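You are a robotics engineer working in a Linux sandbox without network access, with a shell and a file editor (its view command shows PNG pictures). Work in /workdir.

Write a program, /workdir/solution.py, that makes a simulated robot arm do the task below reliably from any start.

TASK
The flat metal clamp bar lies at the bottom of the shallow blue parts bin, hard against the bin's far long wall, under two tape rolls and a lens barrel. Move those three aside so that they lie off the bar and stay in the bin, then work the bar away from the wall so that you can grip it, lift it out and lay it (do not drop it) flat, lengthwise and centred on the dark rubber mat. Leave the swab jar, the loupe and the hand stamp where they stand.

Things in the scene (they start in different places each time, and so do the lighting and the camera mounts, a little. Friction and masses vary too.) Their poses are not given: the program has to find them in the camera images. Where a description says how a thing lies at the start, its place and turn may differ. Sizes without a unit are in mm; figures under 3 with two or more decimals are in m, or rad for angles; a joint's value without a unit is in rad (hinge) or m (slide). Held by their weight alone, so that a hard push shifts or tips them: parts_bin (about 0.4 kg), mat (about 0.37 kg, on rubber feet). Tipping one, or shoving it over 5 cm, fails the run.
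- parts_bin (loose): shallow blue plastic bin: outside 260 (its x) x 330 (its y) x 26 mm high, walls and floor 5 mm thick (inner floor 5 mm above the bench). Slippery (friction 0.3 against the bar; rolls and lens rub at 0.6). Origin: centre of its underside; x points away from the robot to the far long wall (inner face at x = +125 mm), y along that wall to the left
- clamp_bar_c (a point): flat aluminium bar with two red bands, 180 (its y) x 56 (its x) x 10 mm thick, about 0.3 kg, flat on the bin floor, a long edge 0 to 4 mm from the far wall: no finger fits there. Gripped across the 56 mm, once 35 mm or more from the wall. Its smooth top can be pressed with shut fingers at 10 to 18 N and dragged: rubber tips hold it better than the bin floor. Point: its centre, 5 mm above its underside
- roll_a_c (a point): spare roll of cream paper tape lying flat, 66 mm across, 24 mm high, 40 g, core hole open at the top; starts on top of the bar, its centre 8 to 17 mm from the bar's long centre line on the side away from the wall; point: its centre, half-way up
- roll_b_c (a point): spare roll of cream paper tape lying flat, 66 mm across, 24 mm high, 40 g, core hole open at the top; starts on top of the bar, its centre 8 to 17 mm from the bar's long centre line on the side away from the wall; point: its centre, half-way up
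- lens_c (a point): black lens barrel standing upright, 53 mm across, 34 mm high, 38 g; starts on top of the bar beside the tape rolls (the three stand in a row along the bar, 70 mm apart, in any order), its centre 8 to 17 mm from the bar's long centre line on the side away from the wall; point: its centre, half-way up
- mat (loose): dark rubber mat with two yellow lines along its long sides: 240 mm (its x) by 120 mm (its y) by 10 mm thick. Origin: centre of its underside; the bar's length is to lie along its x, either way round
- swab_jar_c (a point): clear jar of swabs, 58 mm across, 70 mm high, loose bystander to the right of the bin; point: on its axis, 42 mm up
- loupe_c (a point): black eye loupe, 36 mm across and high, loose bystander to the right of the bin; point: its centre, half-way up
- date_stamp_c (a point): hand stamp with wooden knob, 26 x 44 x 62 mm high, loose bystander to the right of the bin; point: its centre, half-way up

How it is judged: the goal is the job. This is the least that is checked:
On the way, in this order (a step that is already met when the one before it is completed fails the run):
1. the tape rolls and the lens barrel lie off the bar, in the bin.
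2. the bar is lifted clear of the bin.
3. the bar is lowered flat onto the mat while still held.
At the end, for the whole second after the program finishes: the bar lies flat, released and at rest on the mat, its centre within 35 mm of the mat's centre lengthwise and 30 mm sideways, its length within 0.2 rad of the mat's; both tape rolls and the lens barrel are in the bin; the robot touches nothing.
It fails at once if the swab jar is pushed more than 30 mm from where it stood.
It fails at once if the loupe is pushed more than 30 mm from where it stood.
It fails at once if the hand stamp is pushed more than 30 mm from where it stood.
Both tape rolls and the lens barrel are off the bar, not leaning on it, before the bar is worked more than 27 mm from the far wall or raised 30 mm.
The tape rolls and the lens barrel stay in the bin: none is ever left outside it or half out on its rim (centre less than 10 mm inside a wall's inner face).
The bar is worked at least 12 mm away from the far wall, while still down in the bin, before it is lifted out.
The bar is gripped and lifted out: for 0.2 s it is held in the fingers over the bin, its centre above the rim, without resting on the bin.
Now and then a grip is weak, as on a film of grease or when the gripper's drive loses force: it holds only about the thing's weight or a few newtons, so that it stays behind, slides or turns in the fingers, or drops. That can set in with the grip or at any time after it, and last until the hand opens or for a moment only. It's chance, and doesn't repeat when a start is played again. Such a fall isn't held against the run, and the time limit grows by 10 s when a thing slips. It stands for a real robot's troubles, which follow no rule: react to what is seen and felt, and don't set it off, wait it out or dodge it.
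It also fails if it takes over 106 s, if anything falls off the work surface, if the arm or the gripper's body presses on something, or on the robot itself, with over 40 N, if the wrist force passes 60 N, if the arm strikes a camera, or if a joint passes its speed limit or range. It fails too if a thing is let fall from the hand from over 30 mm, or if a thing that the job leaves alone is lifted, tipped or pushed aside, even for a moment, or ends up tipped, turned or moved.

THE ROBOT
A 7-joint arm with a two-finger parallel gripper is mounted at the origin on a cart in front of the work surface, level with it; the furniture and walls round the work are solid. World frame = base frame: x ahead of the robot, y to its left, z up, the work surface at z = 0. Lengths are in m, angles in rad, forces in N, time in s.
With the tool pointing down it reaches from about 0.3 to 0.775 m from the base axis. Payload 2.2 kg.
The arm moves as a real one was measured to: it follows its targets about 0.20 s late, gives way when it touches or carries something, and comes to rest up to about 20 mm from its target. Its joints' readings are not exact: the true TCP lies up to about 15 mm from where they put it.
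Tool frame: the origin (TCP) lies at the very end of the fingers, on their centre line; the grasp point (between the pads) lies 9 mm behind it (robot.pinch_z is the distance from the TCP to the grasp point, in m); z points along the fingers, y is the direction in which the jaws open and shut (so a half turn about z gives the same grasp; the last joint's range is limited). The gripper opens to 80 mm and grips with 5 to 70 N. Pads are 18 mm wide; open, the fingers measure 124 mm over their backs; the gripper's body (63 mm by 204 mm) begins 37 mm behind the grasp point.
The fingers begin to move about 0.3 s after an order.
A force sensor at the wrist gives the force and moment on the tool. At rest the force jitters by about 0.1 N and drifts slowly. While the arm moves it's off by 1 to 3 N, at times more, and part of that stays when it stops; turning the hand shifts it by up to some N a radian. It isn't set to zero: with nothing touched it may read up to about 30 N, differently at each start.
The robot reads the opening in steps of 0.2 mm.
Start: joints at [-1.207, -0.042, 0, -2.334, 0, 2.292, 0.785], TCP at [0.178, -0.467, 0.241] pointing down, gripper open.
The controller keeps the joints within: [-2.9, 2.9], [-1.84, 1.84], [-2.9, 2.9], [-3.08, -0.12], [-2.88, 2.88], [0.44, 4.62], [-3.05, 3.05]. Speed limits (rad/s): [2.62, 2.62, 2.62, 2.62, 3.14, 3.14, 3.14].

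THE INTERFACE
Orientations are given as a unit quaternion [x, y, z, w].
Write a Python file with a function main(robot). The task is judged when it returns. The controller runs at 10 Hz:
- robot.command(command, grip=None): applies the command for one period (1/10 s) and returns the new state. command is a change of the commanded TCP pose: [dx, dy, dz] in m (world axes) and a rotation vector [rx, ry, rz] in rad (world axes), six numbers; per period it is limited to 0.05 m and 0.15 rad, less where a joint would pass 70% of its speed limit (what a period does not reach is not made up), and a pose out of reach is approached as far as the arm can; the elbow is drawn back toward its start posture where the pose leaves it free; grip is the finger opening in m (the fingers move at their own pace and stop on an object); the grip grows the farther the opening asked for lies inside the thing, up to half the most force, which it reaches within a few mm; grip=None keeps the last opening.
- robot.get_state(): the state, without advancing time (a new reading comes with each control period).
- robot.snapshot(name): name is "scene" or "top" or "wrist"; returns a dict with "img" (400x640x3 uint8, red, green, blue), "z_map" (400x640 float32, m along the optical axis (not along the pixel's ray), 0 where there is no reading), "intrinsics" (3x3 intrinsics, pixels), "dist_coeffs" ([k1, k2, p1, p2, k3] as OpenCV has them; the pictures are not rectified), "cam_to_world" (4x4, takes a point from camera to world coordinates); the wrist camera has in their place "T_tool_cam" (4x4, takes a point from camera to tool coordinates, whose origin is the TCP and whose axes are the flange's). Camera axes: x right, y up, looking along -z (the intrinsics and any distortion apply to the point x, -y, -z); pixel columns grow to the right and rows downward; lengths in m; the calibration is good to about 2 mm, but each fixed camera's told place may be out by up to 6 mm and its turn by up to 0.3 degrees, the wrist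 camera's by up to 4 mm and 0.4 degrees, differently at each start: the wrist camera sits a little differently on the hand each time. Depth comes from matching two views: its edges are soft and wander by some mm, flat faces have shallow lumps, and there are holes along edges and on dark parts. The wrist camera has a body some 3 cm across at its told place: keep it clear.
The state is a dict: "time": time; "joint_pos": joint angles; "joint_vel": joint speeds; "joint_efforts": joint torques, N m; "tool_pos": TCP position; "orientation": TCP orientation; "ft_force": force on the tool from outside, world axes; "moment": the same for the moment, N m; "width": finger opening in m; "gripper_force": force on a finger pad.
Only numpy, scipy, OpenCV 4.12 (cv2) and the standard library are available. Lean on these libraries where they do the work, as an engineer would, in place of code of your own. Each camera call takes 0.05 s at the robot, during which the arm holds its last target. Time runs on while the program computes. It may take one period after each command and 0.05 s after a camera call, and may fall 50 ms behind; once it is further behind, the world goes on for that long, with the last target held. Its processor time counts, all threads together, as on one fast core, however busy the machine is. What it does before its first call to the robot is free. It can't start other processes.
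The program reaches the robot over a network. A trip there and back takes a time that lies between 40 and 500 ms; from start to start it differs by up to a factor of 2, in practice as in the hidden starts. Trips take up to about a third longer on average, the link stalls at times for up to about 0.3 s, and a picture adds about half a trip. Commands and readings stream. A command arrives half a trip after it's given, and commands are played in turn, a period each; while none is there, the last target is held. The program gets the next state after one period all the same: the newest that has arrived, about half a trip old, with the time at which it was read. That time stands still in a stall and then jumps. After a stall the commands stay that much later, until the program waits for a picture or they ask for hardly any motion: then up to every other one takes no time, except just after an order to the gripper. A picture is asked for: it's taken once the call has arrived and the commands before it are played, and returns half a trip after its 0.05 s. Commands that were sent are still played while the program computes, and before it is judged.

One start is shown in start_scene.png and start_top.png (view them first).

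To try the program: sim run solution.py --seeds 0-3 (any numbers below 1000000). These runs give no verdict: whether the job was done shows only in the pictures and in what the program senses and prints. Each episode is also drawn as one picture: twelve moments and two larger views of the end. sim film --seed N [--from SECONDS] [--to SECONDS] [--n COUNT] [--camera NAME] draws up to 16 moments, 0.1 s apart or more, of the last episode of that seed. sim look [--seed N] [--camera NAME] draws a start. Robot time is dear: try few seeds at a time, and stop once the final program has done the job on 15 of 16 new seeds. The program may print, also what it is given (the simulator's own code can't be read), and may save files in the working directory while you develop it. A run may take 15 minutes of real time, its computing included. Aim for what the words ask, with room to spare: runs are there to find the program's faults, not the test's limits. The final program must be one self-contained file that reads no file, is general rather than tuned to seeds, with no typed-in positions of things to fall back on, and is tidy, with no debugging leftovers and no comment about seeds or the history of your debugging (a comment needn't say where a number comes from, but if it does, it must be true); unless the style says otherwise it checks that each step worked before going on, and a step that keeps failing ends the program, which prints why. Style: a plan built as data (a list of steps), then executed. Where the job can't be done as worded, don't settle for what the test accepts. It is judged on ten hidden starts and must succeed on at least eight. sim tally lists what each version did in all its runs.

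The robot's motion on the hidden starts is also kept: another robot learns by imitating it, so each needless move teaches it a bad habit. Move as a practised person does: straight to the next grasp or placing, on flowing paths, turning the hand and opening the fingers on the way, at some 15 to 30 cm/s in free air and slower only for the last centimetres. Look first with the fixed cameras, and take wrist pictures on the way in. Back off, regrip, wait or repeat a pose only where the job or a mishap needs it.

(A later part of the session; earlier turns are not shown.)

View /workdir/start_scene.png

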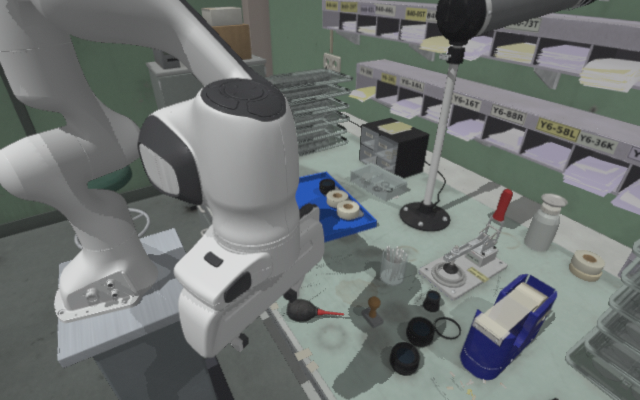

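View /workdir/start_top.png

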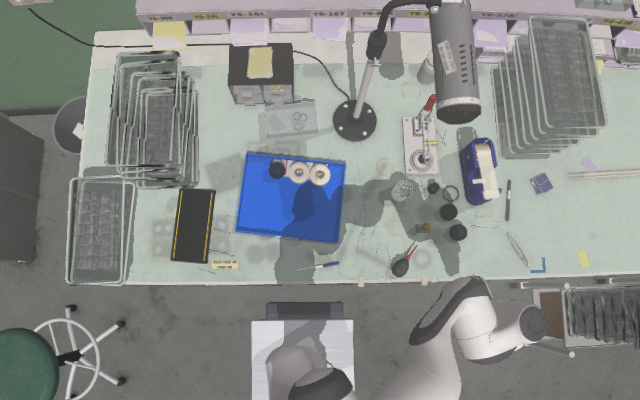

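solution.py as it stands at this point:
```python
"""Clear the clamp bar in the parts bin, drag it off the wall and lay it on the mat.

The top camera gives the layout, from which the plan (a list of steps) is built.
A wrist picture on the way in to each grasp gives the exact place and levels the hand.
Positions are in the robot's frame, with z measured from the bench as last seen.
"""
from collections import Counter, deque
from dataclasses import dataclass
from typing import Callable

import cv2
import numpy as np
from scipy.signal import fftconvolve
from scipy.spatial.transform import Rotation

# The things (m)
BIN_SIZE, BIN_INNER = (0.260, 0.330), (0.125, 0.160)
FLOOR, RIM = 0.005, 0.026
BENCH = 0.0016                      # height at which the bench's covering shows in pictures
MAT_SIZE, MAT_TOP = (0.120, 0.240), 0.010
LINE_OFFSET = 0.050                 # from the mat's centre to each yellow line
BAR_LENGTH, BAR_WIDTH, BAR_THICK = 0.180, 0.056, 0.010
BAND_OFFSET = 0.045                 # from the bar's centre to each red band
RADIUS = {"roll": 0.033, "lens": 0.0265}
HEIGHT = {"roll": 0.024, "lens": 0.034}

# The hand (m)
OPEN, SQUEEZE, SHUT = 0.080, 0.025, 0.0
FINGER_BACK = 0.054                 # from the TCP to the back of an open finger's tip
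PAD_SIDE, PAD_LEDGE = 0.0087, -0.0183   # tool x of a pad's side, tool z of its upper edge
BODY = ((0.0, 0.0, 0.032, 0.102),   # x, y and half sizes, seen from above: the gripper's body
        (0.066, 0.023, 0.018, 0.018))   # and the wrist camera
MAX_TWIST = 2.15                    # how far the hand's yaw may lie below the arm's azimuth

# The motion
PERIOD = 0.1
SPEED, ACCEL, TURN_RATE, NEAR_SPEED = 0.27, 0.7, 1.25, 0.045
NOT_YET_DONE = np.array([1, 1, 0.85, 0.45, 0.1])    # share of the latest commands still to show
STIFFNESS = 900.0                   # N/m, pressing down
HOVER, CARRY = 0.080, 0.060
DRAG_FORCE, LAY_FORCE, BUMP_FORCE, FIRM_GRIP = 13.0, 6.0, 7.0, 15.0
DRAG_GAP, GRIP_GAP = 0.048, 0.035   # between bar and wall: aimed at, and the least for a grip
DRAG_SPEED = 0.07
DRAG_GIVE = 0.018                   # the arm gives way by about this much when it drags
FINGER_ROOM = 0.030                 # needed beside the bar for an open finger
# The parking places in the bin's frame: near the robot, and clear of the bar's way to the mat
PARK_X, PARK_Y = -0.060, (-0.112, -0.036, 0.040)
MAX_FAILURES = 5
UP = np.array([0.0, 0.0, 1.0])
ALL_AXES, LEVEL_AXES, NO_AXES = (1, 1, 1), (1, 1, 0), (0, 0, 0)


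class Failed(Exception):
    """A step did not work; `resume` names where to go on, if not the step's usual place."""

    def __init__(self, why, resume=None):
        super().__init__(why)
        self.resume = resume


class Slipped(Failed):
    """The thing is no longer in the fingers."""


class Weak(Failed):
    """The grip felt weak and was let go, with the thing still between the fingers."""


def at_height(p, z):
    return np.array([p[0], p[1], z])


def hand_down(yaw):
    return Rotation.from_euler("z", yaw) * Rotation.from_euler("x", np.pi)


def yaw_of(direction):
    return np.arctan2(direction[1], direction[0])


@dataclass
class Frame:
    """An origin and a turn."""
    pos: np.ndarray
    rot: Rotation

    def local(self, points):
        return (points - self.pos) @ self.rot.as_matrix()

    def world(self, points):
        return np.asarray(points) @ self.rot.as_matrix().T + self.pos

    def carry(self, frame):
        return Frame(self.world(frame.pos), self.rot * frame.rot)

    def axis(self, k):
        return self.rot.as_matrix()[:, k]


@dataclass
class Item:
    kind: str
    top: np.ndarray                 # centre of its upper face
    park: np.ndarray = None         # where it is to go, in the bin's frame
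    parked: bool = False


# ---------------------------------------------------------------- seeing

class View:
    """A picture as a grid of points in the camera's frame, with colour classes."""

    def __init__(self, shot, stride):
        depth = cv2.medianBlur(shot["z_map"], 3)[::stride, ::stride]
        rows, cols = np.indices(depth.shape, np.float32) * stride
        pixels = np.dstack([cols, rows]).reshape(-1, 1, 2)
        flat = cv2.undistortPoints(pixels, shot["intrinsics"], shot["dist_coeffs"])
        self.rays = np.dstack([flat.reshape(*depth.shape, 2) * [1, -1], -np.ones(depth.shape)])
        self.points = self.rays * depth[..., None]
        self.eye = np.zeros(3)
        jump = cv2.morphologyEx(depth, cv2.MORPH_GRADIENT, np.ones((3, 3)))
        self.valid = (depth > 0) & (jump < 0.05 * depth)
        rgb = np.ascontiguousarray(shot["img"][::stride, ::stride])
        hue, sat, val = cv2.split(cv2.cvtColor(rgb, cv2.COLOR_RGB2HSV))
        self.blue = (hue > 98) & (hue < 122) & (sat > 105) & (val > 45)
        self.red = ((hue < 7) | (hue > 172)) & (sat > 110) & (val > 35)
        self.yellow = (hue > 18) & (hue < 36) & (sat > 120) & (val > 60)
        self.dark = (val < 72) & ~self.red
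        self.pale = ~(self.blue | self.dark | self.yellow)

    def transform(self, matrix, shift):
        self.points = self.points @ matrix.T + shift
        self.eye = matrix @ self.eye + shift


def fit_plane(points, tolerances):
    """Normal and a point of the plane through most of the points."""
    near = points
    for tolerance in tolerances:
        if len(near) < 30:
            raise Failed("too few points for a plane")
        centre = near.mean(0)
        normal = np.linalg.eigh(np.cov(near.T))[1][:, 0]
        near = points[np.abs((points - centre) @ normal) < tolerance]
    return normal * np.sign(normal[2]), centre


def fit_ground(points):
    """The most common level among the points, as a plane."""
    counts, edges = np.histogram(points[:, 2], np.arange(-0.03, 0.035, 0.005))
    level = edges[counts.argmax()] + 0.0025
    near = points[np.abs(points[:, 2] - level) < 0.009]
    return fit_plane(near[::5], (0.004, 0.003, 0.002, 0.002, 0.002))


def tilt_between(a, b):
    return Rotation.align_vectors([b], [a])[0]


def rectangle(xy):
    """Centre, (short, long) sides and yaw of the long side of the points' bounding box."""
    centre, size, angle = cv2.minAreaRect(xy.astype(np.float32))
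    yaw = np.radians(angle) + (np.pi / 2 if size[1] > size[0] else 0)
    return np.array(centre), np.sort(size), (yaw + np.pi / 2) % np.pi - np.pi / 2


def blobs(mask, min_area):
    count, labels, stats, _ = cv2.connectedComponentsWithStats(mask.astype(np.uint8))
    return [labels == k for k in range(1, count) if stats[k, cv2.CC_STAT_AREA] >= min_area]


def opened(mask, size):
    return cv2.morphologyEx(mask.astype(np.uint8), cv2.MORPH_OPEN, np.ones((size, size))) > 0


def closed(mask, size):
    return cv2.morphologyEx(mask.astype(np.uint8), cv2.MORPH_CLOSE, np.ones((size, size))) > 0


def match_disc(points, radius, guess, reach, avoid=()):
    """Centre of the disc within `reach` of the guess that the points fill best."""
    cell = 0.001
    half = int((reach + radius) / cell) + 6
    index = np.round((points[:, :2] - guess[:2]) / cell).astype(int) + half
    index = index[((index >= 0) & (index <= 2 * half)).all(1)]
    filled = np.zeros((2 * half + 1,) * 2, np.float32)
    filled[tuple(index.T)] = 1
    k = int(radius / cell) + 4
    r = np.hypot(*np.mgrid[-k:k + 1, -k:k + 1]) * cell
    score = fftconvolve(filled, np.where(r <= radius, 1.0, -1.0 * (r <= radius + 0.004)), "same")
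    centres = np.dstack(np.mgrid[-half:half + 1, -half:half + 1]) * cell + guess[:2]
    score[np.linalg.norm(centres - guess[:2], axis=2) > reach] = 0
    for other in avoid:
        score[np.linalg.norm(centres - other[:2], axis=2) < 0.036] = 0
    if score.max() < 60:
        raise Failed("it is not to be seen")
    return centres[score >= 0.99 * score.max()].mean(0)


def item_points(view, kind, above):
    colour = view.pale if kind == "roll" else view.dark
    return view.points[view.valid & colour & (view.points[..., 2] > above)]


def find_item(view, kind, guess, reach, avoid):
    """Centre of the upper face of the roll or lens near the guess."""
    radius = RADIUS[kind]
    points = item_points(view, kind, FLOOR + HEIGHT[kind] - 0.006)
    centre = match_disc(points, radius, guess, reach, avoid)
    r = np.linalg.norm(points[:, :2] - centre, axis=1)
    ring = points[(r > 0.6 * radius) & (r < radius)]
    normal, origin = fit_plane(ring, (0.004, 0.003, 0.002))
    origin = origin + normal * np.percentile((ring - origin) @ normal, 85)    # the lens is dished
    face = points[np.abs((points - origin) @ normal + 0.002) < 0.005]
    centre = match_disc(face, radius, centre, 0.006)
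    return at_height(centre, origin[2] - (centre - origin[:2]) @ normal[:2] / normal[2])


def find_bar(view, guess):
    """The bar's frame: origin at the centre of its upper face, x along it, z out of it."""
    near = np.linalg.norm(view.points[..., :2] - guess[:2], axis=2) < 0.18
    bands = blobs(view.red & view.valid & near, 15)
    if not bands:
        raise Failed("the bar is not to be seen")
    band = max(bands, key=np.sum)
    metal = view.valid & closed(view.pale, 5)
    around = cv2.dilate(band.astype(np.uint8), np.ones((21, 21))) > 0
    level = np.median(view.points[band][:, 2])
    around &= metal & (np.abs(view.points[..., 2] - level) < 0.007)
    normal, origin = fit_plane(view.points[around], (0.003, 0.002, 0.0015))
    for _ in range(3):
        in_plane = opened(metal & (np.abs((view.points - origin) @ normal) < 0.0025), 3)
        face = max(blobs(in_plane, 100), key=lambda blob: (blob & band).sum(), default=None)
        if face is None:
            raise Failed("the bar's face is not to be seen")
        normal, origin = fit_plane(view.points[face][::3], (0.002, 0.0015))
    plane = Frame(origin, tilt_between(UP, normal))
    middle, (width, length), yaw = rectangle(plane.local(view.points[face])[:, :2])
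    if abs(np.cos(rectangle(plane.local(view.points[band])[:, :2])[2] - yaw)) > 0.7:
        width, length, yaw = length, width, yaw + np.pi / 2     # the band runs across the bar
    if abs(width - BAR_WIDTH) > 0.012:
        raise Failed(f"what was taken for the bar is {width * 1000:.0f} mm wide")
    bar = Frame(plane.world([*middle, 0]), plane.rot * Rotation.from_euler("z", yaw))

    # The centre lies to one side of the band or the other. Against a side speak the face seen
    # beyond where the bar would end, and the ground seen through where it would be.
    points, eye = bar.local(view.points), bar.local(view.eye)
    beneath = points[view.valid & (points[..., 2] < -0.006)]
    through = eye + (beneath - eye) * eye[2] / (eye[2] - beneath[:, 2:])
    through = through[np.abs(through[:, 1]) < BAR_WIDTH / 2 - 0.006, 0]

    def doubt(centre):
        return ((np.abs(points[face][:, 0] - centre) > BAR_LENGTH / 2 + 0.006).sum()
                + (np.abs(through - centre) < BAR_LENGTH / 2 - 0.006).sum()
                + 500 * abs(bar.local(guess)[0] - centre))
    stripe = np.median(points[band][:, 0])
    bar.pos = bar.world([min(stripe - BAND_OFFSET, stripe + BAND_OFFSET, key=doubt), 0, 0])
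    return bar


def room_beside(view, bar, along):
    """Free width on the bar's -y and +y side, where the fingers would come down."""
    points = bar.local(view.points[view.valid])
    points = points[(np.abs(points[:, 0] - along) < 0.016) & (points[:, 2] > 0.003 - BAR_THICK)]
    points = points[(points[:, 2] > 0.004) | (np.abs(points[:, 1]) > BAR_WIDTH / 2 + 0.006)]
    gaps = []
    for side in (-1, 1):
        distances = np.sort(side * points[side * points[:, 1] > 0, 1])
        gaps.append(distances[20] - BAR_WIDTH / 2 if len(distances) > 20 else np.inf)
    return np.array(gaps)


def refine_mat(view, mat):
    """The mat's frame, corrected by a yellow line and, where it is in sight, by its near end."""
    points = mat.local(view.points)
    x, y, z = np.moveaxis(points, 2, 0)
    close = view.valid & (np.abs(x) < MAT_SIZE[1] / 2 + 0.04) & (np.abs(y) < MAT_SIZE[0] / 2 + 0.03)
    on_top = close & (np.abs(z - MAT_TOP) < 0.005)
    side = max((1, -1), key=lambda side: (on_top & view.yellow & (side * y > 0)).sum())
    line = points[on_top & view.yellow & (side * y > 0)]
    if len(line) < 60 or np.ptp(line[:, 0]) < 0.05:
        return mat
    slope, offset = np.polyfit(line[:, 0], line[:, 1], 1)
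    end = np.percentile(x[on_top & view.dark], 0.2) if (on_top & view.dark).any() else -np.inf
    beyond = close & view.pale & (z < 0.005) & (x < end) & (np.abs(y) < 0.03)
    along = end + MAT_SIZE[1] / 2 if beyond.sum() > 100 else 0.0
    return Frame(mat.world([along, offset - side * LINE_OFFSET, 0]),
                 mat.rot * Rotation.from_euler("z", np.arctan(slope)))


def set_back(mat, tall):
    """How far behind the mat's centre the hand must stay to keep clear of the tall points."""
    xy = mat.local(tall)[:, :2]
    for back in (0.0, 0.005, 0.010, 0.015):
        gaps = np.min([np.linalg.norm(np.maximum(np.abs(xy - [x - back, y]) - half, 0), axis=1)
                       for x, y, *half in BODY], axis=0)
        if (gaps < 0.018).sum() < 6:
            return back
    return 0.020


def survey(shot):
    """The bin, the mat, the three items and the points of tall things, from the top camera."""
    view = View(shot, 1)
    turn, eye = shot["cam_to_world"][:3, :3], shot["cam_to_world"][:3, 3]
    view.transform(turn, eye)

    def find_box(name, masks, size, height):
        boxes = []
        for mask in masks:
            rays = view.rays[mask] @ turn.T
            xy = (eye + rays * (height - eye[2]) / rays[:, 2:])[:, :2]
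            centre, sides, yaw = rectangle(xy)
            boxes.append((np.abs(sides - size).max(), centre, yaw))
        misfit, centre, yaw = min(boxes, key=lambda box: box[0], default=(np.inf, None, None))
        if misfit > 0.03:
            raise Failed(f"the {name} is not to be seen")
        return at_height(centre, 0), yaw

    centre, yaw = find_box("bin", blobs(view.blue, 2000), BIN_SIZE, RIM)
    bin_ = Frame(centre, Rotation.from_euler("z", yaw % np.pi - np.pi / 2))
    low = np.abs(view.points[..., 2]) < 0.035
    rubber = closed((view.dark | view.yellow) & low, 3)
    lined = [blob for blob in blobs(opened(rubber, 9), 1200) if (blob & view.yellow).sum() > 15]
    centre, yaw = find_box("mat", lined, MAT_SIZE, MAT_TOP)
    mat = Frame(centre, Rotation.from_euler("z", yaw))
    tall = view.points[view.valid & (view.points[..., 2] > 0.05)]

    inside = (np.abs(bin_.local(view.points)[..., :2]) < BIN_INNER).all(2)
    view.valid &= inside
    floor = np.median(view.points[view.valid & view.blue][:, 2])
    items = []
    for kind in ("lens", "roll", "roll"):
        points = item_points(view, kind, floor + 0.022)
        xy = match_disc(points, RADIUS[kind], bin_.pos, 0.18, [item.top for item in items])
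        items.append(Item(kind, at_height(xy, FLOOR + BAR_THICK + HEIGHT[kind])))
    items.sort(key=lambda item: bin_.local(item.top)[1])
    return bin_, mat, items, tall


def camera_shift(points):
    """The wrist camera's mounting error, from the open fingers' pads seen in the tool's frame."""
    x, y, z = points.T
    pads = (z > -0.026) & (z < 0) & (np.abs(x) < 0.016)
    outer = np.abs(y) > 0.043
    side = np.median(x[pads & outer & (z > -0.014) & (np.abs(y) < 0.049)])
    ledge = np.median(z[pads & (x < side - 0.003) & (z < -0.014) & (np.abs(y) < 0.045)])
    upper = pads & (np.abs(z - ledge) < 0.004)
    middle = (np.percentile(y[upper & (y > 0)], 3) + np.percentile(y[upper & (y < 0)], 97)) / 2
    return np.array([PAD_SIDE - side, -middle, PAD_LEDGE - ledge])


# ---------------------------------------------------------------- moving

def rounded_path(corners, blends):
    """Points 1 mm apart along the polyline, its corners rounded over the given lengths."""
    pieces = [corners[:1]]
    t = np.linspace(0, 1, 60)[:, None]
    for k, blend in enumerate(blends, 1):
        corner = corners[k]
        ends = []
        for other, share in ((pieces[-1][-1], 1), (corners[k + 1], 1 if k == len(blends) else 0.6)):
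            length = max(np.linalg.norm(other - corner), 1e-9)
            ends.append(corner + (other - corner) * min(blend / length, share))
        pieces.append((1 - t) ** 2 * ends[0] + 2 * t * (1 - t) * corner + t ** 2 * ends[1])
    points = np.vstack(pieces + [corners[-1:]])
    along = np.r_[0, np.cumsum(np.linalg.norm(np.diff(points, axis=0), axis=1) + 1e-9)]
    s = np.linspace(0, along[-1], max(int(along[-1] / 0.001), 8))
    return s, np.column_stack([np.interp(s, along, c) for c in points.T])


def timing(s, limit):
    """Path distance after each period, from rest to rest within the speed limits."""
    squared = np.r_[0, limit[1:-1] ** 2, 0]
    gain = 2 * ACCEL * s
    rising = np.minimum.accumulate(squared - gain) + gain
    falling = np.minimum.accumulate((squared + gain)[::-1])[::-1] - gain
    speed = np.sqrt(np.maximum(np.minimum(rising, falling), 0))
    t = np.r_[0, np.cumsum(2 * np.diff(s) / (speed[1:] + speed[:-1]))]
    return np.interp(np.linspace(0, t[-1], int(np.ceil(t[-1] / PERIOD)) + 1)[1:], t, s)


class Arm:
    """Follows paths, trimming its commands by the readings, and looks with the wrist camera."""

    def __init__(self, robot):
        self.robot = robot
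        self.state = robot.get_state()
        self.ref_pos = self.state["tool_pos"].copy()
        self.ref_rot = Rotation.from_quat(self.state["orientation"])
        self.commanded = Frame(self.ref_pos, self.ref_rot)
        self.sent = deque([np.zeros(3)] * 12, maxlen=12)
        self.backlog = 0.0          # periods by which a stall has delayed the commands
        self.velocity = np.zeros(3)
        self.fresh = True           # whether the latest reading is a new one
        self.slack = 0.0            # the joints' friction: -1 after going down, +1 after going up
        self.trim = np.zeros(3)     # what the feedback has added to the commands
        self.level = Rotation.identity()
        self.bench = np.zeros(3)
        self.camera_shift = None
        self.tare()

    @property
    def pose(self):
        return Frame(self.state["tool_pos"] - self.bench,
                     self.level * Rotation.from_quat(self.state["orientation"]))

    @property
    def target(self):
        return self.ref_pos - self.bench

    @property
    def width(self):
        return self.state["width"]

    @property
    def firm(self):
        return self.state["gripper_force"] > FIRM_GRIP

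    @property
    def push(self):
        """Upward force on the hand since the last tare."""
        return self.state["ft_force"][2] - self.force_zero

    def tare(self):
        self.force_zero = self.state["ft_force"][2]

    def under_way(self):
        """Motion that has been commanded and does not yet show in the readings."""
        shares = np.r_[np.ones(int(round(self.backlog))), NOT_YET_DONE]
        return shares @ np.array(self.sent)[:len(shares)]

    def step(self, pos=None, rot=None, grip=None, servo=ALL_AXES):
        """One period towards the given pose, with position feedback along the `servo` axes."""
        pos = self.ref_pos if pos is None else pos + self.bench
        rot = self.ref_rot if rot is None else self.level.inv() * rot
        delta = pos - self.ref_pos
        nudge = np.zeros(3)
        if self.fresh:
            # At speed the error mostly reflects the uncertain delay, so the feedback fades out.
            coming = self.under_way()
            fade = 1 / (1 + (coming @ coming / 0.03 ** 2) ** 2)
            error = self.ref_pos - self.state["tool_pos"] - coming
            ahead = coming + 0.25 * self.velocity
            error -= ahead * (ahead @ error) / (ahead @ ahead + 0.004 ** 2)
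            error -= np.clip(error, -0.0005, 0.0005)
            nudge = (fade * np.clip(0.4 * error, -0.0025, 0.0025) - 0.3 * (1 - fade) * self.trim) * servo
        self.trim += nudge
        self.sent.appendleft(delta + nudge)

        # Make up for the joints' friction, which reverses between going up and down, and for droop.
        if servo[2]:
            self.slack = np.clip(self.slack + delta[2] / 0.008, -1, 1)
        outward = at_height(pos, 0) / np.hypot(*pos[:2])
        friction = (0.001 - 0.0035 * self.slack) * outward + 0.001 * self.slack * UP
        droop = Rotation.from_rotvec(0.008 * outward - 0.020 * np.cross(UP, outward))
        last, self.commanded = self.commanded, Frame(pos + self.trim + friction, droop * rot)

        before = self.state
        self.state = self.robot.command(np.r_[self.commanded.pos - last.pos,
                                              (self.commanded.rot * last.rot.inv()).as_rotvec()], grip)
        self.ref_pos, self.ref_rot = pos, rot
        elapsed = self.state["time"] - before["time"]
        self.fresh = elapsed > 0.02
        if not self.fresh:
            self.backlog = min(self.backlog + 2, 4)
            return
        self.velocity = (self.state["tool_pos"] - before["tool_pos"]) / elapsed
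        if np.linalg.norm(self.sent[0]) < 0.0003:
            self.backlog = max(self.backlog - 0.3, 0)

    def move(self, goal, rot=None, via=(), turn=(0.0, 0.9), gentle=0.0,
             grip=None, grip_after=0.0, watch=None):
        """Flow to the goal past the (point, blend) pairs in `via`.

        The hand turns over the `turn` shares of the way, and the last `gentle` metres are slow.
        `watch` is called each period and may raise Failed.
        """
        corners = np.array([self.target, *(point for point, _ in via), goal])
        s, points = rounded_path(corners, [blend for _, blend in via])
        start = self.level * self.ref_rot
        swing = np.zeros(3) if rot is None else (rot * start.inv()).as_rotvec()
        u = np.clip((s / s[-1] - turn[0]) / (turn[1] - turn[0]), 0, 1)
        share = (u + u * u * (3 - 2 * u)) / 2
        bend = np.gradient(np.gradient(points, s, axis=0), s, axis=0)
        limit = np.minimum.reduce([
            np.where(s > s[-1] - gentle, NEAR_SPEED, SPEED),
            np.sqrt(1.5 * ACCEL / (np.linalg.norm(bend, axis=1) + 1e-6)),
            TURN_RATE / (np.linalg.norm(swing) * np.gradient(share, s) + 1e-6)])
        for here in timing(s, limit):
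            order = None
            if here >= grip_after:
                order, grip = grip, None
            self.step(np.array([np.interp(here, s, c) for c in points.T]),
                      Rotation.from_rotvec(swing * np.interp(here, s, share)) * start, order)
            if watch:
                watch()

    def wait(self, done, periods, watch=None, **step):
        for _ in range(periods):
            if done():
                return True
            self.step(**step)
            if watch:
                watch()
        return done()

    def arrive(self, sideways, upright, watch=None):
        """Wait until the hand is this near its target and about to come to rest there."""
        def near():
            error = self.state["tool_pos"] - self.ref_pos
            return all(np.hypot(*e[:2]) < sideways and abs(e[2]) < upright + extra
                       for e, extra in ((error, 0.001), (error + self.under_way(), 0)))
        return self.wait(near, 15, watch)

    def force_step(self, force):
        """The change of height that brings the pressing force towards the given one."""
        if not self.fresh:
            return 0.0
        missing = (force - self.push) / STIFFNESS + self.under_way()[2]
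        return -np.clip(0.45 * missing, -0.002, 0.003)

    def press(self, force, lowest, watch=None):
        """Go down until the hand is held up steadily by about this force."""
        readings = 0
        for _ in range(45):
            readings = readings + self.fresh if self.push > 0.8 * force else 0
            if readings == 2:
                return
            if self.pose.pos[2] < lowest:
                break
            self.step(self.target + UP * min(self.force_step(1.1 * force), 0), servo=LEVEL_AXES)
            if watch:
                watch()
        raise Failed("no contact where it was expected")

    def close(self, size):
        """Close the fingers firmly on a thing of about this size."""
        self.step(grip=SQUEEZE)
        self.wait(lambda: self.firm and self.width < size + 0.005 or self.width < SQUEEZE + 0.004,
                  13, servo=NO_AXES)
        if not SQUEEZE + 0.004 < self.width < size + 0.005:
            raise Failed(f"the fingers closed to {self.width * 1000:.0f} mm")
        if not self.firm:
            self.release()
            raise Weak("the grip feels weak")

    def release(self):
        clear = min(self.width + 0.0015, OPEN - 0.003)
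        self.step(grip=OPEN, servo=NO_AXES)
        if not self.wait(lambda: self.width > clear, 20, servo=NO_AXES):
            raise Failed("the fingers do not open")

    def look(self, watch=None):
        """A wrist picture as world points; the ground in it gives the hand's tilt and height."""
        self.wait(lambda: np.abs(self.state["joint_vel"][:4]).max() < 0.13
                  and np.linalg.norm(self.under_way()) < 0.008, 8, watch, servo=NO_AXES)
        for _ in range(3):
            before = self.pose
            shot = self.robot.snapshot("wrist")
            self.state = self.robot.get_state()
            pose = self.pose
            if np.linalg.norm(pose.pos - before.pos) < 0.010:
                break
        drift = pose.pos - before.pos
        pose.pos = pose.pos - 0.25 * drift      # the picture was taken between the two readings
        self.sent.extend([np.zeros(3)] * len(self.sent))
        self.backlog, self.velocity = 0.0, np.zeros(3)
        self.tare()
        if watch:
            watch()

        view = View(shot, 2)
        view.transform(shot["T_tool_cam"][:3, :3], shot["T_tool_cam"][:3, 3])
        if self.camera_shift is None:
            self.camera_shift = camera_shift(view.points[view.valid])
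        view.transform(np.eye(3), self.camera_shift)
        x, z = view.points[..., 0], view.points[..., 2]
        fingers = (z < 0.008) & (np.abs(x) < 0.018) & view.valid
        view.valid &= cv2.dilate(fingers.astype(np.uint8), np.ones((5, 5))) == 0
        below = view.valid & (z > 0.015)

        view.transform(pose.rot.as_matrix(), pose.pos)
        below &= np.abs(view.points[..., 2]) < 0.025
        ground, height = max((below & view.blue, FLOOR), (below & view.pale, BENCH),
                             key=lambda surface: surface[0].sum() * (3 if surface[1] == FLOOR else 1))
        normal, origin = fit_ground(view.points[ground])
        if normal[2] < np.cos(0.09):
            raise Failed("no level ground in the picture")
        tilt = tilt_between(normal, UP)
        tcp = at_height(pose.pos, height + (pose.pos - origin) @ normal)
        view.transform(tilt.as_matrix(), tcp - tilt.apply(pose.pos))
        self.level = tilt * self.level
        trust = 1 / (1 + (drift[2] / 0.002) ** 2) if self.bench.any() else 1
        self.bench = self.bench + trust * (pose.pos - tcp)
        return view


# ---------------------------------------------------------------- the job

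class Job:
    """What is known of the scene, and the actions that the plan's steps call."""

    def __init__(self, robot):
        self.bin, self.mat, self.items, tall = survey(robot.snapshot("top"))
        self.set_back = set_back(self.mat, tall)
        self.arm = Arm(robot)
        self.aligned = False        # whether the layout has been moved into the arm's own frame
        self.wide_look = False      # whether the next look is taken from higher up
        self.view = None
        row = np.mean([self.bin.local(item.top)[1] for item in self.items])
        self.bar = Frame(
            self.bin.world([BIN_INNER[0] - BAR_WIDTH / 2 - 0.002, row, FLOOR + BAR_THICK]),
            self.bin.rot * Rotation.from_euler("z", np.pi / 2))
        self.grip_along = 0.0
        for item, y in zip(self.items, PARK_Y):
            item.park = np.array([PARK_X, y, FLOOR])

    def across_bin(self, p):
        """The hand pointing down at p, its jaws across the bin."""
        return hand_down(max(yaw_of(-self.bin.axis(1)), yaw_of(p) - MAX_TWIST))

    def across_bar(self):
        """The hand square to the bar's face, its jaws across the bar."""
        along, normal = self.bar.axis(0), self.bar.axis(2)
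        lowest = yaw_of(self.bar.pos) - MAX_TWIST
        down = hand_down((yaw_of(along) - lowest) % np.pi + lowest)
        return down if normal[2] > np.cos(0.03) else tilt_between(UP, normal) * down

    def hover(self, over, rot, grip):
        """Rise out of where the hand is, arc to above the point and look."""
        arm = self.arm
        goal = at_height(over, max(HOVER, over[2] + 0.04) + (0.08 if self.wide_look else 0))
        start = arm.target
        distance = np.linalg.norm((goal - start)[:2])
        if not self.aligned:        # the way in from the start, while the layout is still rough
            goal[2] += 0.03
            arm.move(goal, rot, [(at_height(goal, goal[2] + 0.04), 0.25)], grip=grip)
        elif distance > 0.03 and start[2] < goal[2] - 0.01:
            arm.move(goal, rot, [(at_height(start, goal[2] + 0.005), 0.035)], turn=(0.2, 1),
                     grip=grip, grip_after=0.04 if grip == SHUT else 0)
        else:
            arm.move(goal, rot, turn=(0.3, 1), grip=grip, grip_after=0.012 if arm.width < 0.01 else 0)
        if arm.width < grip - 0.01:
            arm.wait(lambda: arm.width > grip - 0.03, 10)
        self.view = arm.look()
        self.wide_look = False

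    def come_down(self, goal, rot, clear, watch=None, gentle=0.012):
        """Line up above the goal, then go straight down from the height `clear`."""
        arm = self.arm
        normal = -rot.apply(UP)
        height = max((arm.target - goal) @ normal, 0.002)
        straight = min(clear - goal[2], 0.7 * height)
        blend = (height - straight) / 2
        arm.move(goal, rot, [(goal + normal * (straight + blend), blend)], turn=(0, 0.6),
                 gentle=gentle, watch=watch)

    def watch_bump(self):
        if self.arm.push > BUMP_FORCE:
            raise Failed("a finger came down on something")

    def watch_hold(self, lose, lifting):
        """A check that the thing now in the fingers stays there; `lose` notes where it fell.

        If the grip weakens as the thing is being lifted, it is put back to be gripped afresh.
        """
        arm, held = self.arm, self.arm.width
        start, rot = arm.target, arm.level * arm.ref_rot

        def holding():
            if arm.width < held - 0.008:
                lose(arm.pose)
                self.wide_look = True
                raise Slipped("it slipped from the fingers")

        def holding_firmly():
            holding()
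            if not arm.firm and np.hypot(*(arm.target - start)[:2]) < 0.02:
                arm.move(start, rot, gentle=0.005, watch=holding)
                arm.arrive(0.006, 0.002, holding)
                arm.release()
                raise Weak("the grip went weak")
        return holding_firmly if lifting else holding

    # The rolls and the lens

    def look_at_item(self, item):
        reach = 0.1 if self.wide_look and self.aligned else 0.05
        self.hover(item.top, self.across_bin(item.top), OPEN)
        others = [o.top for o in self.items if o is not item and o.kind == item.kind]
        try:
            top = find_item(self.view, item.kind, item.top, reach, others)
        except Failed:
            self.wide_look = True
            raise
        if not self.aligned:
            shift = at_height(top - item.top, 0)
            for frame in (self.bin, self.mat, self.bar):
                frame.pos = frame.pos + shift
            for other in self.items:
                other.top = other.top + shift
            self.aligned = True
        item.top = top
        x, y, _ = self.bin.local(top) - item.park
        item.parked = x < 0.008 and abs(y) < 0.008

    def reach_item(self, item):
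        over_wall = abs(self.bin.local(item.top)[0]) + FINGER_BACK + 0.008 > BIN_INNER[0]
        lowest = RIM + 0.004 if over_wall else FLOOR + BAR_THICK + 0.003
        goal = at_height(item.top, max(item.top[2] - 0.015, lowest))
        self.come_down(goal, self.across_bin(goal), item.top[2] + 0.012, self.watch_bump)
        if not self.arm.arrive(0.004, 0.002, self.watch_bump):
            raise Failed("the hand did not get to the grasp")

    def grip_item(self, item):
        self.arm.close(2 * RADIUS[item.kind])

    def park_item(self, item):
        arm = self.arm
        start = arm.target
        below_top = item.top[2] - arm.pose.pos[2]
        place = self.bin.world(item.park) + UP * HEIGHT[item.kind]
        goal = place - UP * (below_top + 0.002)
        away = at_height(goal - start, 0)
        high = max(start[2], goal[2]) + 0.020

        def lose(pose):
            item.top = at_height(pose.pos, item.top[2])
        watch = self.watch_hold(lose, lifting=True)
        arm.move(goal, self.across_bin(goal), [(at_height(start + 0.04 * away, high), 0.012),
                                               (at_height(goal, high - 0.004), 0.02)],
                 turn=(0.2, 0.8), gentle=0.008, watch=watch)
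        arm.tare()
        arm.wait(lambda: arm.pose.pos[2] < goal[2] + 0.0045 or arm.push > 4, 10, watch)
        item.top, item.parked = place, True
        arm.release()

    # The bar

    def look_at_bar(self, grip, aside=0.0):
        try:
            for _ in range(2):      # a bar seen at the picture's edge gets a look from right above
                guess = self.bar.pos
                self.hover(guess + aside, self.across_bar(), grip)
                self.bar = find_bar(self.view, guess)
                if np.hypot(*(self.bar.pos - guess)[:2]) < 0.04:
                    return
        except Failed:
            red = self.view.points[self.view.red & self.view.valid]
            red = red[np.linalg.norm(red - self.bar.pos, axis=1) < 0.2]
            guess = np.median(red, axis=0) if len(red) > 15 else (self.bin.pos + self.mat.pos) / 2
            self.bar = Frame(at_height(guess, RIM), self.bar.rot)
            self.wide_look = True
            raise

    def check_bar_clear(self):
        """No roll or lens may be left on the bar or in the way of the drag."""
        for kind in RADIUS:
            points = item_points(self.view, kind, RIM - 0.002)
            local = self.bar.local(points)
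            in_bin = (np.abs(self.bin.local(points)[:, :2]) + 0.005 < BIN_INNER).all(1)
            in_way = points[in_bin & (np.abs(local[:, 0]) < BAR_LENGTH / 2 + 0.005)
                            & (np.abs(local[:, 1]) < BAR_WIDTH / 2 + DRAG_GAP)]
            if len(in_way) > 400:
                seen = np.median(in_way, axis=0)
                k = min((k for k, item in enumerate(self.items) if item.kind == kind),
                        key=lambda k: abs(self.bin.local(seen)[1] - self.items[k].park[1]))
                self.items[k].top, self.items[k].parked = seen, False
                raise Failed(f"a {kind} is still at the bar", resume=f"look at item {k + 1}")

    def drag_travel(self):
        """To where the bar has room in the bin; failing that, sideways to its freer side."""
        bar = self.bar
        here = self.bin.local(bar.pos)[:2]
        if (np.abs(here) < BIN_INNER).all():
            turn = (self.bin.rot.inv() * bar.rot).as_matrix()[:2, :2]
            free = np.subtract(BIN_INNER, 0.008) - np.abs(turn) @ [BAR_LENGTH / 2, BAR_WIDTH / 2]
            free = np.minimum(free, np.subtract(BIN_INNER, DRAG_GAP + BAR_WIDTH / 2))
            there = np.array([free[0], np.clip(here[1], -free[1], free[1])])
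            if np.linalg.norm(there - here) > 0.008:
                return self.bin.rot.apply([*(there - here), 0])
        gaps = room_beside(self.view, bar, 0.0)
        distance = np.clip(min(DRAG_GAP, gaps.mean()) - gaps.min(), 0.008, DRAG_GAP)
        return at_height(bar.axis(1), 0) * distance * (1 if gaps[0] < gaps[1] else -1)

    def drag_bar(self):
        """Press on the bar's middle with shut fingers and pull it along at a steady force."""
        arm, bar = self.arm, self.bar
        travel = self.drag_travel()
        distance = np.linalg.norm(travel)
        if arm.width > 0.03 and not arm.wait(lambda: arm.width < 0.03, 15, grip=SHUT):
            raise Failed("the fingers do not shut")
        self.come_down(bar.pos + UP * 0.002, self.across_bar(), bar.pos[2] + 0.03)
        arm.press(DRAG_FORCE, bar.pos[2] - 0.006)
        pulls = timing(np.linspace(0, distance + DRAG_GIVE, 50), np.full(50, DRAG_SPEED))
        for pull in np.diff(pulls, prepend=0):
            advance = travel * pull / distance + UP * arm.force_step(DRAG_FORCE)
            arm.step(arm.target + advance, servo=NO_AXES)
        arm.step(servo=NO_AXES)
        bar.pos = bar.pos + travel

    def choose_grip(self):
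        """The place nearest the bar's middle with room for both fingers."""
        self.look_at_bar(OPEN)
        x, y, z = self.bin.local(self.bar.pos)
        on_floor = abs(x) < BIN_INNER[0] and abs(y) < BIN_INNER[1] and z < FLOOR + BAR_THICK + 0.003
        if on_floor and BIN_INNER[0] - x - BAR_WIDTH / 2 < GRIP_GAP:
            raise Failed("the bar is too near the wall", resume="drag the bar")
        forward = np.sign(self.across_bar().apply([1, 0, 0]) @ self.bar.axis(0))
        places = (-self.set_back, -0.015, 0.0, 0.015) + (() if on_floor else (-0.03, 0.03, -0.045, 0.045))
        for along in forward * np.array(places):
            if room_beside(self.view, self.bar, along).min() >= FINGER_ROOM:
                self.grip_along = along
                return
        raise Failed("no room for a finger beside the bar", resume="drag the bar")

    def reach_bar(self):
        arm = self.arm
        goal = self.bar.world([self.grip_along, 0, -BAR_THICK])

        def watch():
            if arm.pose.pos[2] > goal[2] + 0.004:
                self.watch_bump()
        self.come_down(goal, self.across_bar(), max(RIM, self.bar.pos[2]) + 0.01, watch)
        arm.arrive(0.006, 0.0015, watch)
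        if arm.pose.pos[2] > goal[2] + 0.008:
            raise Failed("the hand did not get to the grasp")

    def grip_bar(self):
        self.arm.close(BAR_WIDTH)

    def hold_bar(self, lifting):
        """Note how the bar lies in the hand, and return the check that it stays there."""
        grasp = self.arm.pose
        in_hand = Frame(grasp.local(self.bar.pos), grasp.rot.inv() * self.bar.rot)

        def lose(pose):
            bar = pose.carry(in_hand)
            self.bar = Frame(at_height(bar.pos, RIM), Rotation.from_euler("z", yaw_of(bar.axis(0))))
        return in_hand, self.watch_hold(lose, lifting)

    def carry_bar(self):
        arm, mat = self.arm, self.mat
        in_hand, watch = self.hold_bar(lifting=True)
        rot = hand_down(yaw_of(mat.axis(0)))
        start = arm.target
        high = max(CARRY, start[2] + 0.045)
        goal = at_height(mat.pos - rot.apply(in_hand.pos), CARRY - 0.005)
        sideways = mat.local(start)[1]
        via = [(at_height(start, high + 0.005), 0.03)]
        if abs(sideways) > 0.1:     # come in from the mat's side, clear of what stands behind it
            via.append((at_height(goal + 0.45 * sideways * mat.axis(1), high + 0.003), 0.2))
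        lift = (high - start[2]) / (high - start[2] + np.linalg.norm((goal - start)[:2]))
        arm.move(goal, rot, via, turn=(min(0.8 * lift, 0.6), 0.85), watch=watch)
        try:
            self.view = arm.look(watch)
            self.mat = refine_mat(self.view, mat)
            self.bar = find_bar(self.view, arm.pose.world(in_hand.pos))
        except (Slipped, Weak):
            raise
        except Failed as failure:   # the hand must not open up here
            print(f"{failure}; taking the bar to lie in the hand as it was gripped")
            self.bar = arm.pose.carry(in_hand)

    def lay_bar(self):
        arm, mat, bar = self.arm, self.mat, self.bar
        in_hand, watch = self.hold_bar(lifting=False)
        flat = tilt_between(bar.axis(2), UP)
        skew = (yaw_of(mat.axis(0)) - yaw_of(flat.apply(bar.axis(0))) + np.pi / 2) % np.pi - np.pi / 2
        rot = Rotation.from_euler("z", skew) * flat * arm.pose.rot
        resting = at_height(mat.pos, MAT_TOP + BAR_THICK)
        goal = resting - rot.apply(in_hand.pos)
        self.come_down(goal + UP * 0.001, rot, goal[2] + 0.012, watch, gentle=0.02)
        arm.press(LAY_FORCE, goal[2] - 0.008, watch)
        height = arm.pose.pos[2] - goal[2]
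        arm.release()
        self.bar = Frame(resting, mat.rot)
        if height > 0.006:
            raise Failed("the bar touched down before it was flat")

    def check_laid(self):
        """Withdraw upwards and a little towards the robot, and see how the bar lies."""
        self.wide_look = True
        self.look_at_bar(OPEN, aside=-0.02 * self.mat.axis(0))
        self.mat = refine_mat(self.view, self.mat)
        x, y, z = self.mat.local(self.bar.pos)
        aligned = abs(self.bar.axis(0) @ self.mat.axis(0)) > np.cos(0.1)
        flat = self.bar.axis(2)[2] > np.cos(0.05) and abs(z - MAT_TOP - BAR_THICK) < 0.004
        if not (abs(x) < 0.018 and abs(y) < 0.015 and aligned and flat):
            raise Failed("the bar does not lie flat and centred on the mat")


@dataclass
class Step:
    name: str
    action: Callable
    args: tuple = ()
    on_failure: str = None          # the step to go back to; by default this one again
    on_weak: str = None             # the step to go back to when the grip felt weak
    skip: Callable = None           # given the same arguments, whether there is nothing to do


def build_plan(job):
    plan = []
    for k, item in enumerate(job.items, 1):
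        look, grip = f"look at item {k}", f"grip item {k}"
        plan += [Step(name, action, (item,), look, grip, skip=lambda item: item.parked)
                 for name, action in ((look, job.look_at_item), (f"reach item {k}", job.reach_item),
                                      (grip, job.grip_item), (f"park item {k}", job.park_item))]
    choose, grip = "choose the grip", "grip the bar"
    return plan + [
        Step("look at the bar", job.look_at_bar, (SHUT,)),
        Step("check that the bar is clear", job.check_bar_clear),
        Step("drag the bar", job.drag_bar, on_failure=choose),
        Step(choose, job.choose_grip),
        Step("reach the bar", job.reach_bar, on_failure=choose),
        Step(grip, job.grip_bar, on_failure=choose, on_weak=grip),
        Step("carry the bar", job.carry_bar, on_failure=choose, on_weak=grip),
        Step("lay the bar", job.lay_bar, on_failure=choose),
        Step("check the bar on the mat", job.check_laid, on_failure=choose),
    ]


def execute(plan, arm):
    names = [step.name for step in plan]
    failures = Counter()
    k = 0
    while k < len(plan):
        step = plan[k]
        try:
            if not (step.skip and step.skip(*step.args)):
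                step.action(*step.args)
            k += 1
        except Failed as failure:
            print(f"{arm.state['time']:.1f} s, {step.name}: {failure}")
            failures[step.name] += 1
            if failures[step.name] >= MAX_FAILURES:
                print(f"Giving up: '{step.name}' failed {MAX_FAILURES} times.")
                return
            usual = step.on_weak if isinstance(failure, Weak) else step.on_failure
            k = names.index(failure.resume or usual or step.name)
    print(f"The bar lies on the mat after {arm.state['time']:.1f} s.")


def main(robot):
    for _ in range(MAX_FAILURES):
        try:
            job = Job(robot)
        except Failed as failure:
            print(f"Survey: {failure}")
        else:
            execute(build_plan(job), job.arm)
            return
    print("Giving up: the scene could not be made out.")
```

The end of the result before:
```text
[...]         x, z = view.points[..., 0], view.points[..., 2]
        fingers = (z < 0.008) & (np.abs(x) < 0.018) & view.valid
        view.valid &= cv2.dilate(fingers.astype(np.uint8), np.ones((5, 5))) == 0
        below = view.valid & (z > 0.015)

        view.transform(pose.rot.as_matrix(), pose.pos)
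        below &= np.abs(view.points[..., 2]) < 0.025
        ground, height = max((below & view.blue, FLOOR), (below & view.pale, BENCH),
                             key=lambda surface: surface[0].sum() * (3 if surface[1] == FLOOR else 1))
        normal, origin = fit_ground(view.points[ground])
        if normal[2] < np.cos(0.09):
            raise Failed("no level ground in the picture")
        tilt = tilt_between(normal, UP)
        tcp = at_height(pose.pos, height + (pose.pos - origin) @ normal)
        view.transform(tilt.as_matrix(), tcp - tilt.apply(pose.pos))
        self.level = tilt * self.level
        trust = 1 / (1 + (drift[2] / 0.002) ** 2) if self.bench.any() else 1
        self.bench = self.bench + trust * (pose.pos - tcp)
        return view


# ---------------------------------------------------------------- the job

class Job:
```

```bash
cd /workdir; python - <<'E'
import numpy as np,pickle,glob,cv2
from solution import *
seen=set()
for f in sorted(glob.glob('d/run_*')):
    L,S=pickle.load(open(f,'rb'));sh=S[0][2];b,m,it,tall=survey(sh);k=tuple(m.pos.round(2))
    if k in seen:continue
    seen.add(k);v=View(sh,1);T=sh['cam_to_world'];v.transform(T[:3,:3],T[:3,3]);h=cv2.cvtColor(sh['img'],cv2.COLOR_RGB2HSV)
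    q=m.local(v.points);mm=(abs(q[...,0])<.1)&(abs(q[...,1])<.035)&v.valid
    ring=(abs(q[...,0])<.16)&(abs(q[...,1])<.1)&((abs(q[...,0])>.135)|(abs(q[...,1])>.075))&v.valid&(abs(q[...,2])<.015)
    le=[i for i in it if i.kind=='lens'][0];lm=np.linalg.norm(v.points[...,:2]-le.top[:2],axis=2)<.02
    q=b.local(v.points);bm=(q[...,0]<.03)&(q[...,0]>-.11)&(abs(q[...,1])<.14)
    w=[x for x in S if x[0]=='look at the bar'][0][2];hw=cv2.cvtColor(w['img'],cv2.COLOR_RGB2HSV);g=hw[150:300,320:370,2]
    print('mat',np.percentile(h[mm][:,2],[50,99]),'around',np.percentile(h[ring][:,2],[2,50]),'yel',(v.yellow&(abs(m.local(v.points)[...,:2])<[.12,.06]).all(2)).sum(),(v.yellow&ring).sum(),'lens',np.percentile(h[lm][:,2],[50,90]).round(),'bin sat',h[bm][:,1].min(),'hue',h[bm][:,0].min(),h[bm][:,0].max(),'bar shade',np.percentile(g,10))
E
```

```text
mat [46. 50.] around [149. 179.] yel 273 0 lens [53. 59.] bin sat 183 hue 108 110 bar shade 109.0
mat [44. 48.] around [145. 176.] yel 309 0 lens [50. 54.] bin sat 181 hue 108 109 bar shade 103.0
mat [46. 50.] around [147.36 167.  ] yel 258 0 lens [54. 61.] bin sat 156 hue 108 110 bar shade 104.0
mat [40. 45.] around [156.18 197.  ] yel 276 0 lens [51. 60.] bin sat 174 hue 109 110 bar shade 99.0
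mat [43. 46.] around [150. 198.] yel 271 0 lens [56. 62.] bin sat 180 hue 107 109 bar shade 130.0
mat [41.5 46. ] around [158. 193.] yel 268 0 lens [52. 60.] bin sat 174 hue 108 110 bar shade 115.0
mat [54. 58.] around [142. 170.] yel 196 0 lens [71. 75.] bin sat 156 hue 109 110 bar shade 102.0
mat [37. 41.] around [137. 167.] yel 275 0 lens [47. 54.] bin sat 184 hue 109 110 bar shade 87.0
mat [45. 49.] around [167. 205.] yel 248 0 lens [52. 60.] bin sat 172 hue 108 110 bar shade 132.0
mat [41. 45.] around [137.86 170.  ] yel 250 0 lens [49. 55.] bin sat 164 hue 108 110 bar shade 106.0
mat [40. 45.] around [144. 172.] yel 315 0 lens [49. 56.] bin sat 194 hue 109 110 bar shade 164.0
mat [39. 44.] around [155. 190.] yel 280 0 lens [54. 60.] bin sat 164 hue 108 110 bar shade 139.0
mat [61. 65.] around [153. 182.] yel 276 0 lens [73. 78.] bin sat 161 hue 108 110 bar shade 106.0
mat [58. 62.] around [146. 179.] yel 221 0 lens [72. 78.] bin sat 166 hue 108 110 bar shade 108.0
mat [44. 48.] around [156. 187.] yel 301 0 lens [56. 63.] bin sat 181 hue 108 110 bar shade 92.0
```

```bash
cd /workdir; python - <<'E'
exec(open('ed.py').read())
rep("""        self.dark = (val < 72) & ~self.red
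        self.pale = ~(self.blue | self.dark | self.yellow)
""","""        self.dark = (val < 80) & ~self.red
        self.dim = (val < 105) & ~self.red
        self.pale = (self.red | (val > 70)) & ~self.blue & ~self.yellow
""")
rep("    view.valid &= inside\n","    view.valid &= inside\n    view.dark = view.dim            # the lens's glass shines when seen from above\n")
rep("item_points(self.view, kind, RIM - 0.002)","item_points(self.view, kind, RIM + 0.0015)")
rep("+ 0.005 < BIN_INNER).all(1)","+ 0.008 < BIN_INNER).all(1)")
save()
E
python - <<'E'
import numpy as np,pickle,glob
from solution import *
np.set_printoptions(precision=0,suppress=True,linewidth=200)
class Fake:
    def snapshot(s,n):return s.w if n=='wrist' else s.top
    def get_state(s):return s.s
for f in sorted(glob.glob('d/run_*')):
    L,S=pickle.load(open(f,'rb'));r=Fake();r.top=S[0][2];r.s=S[1][3];j=Job(r);a=j.arm;a.wait=lambda *x,**k:0
    def hov(*x):j.view=a.look()
    j.hover=hov;o=[''.join(i.kind[0] for i in j.items)]
    for n,c,w,s in S[1:]:
        r.w,r.s=w,s;a.state=s
        try:
            if 'item' in n:
                it=j.items[int(n[-1])-1];p=it.top.copy();j.wide_look=s['tool_pos'][2]>.14;j.look_at_item(it);o.append(str((it.top-p)*1e3))
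            elif n=='look at the bar':
                j.hover();j.bar=find_bar(j.view,j.bar.pos);j.check_bar_clear();o.append('clear')
            else:
                j.hover();find_bar(j.view,a.pose.pos);o.append('.')
        except Failed as e:o.append(f'<{n}:{e}>')
    print(f[-13:-4],a.camera_shift*1e3,*o)
E
sim run solution.py --seeds 100-107
```

```text
219307229 [ 3. -1.  1.] rlr [ 6. -3.  0.] [-2. -1. -0.] [ 2.  0. -1.] [-2. -1.  0.] [-1.  3.  0.] [-3. -2. -0.] clear clear . . . .
219591620 [2. 3. 1.] lrr [ 14. -14.  -1.] [-1.  4.  0.] [-2.  6.  0.] clear . . . .
219594447 [ 0. -0.  2.] rrl [ 7. -5.  0.] [1. 7. 0.] [ 1.  6. -1.] clear . . . .
219638275 [ 4. -0. -0.] rrl [  1. -23.   0.] [ 2. 18.  0.] [ 3. 22. -1.] clear . . . . . .
219939835 [ 0. -0.  2.] rrl [ 6. -5.  0.] [1. 7. 0.] [-0.  6. -1.] clear . . .
219956508 [ 0.  0. -3.] lrr [13. -8. -1.] [-3.  1.  0.] [ 3. 25.  0.] clear . . .
219957695 [2. 3. 1.] lrr [ 12. -14.  -1.] [-1.  4.  0.] [-2.  5.  0.] clear . . .
220244539 [-2. -1. -2.] lrr [ 8. -7. -1.] [-104.    2.  -10.] [-0.  5.  0.] [-75.   5. -10.] [-1.  6.  0.] [-74.  12. -10.] clear . . . . .
220476750 [ 1. -1.  3.] lrr [ 5. -6. -1.] [-1.  3.  0.] [-63. -58. -10.] <look at the bar:a roll is still at the bar> [-39.  31. -10.] [-36. -16.  -0.] [-20.   1.  -0.] clear . . . .
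220620670 [0. 1. 1.] rrl [ 4. -7.  0.] [ 2.  4. -0.] [ 5.  1. -1.] <look at the bar:a roll is still at the bar> <look at item 1:it is not to be seen> clear . . . . . .
220998149 [-2. -1. -2.] lrr [ 8. -7. -1.] [-1.  5.  0.] [-1.  6.  0.] clear . . . . . .
221162131 [2. 1. 1.] rrl [ 6. -3.  0.] [-2.  2.  0.] [-60. -10. -10.] [ 3.  3. -1.] clear . . . . .
221267868 [0. 1. 1.] rrl [ 4. -8.  0.] [ 2.  4. -0.] [ 5.  2. -1.] clear . . . . . . . .
221359852 [ 1. -1.  1.] rlr [-1. -9.  0.] [ 2.  3. -1.] [-0.  6.  0.] clear . . . . .
221570984 [0. 1. 1.] rrl [ 4. -8.  0.] [ 2.  4. -0.] [ 4.  2. -1.] clear . . .
221578475 [ 4. -1. -1.] rlr [12. -3.  0.] [ 2.  1. -1.] [3. 3. 0.] clear . . .
221580887 [-1.  0.  2.] rlr [  3. -11.   0.] [ 2.  2. -1.] [1. 4. 0.] clear . . .
221587425 [ 3.  2. -2.] rrl [ 6. -8.  0.] [ 1. -0.  0.] [ 0.  2. -1.] clear . . .
221720678 [ 1. -2.  2.] rlr [ 3. -9.  0.] [ 2.  2. -1.] [0. 5. 0.] clear . . .
221723999 [ 3. -1.  1.] lrr [  7. -13.  -1.] [1. 3. 0.] [1. 6. 0.] clear . . .
seed 100: ran (37.14 s, 0.14 s of it while the program computed)
  peaks (forces smoothed over 0.04 s; joint_speed as a share of its limit): {'wrist_N': 16.83, 'joint_speed': 0.39}
  printed:
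    The bar lies on the mat after 35.8 s.
seed 101: ran (42.84 s, 0.17 s of it while the program computed)
  peaks (forces smoothed over 0.04 s; joint_speed as a share of its limit): {'wrist_N': 17.02, 'joint_speed': 0.32}
  printed:
    30.6 s, carry the bar: it slipped from the fingers
    The bar lies on the mat after 41.5 s.
seed 102: ran (37.26 s, 0.2 s of it while the program computed)
  peaks (forces smoothed over 0.04 s; joint_speed as a share of its limit): {'wrist_N': 16.42, 'joint_speed': 0.34}
  printed:
    The bar lies on the mat after 35.9 s.
seed 103: ran (40.66 s, 0.21 s of it while the program computed)
  peaks (forces smoothed over 0.04 s; joint_speed as a share of its limit): {'wrist_N': 17.11, 'joint_speed': 0.35}
  printed:
    The bar lies on the mat after 39.3 s.
seed 104: ran (39.43 s, 0.06 s of it while the program computed)
  peaks (forces smoothed over 0.04 s; joint_speed as a share of its limit): {'wrist_N': 17.51, 'joint_speed': 0.32}
  printed:
    19.3 s, park item 3: the grip went weak
    The bar lies on the mat after 38.1 s.
seed 105: ran (38.53 s, 0.1 s of it while the program computed)
  peaks (forces smoothed over 0.04 s; joint_speed as a share of its limit): {'wrist_N': 16.79, 'joint_speed': 0.36}
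  printed:
    The bar lies on the mat after 37.1 s.
seed 106: ran (39.35 s, 0.06 s of it while the program computed)
  peaks (forces smoothed over 0.04 s; joint_speed as a share of its limit): {'wrist_N': 16.95, 'joint_speed': 0.35}
  printed:
    The bar lies on the mat after 38.0 s.
seed 107: ran (36.64 s, 0.28 s of it while the program computed)
  peaks (forces smoothed over 0.04 s; joint_speed as a share of its limit): {'wrist_N': 16.96, 'joint_speed': 0.34}
  printed:
    The bar lies on the mat after 35.3 s.
seed 100 drawn, picture: /workdir/pics/film_34_100.png
seed 101 drawn, picture: /workdir/pics/film_34_101.png
seed 102 drawn, picture: /workdir/pics/film_34_102.png
seed 103 drawn, picture: /workdir/pics/film_34_103.png
seed 104 drawn, picture: /workdir/pics/film_34_104.png
seed 105 drawn, picture: /workdir/pics/film_34_105.png
seed 106 drawn, picture: /workdir/pics/film_34_106.png
seed 107 drawn, picture: /workdir/pics/film_34_107.png
8 run
```

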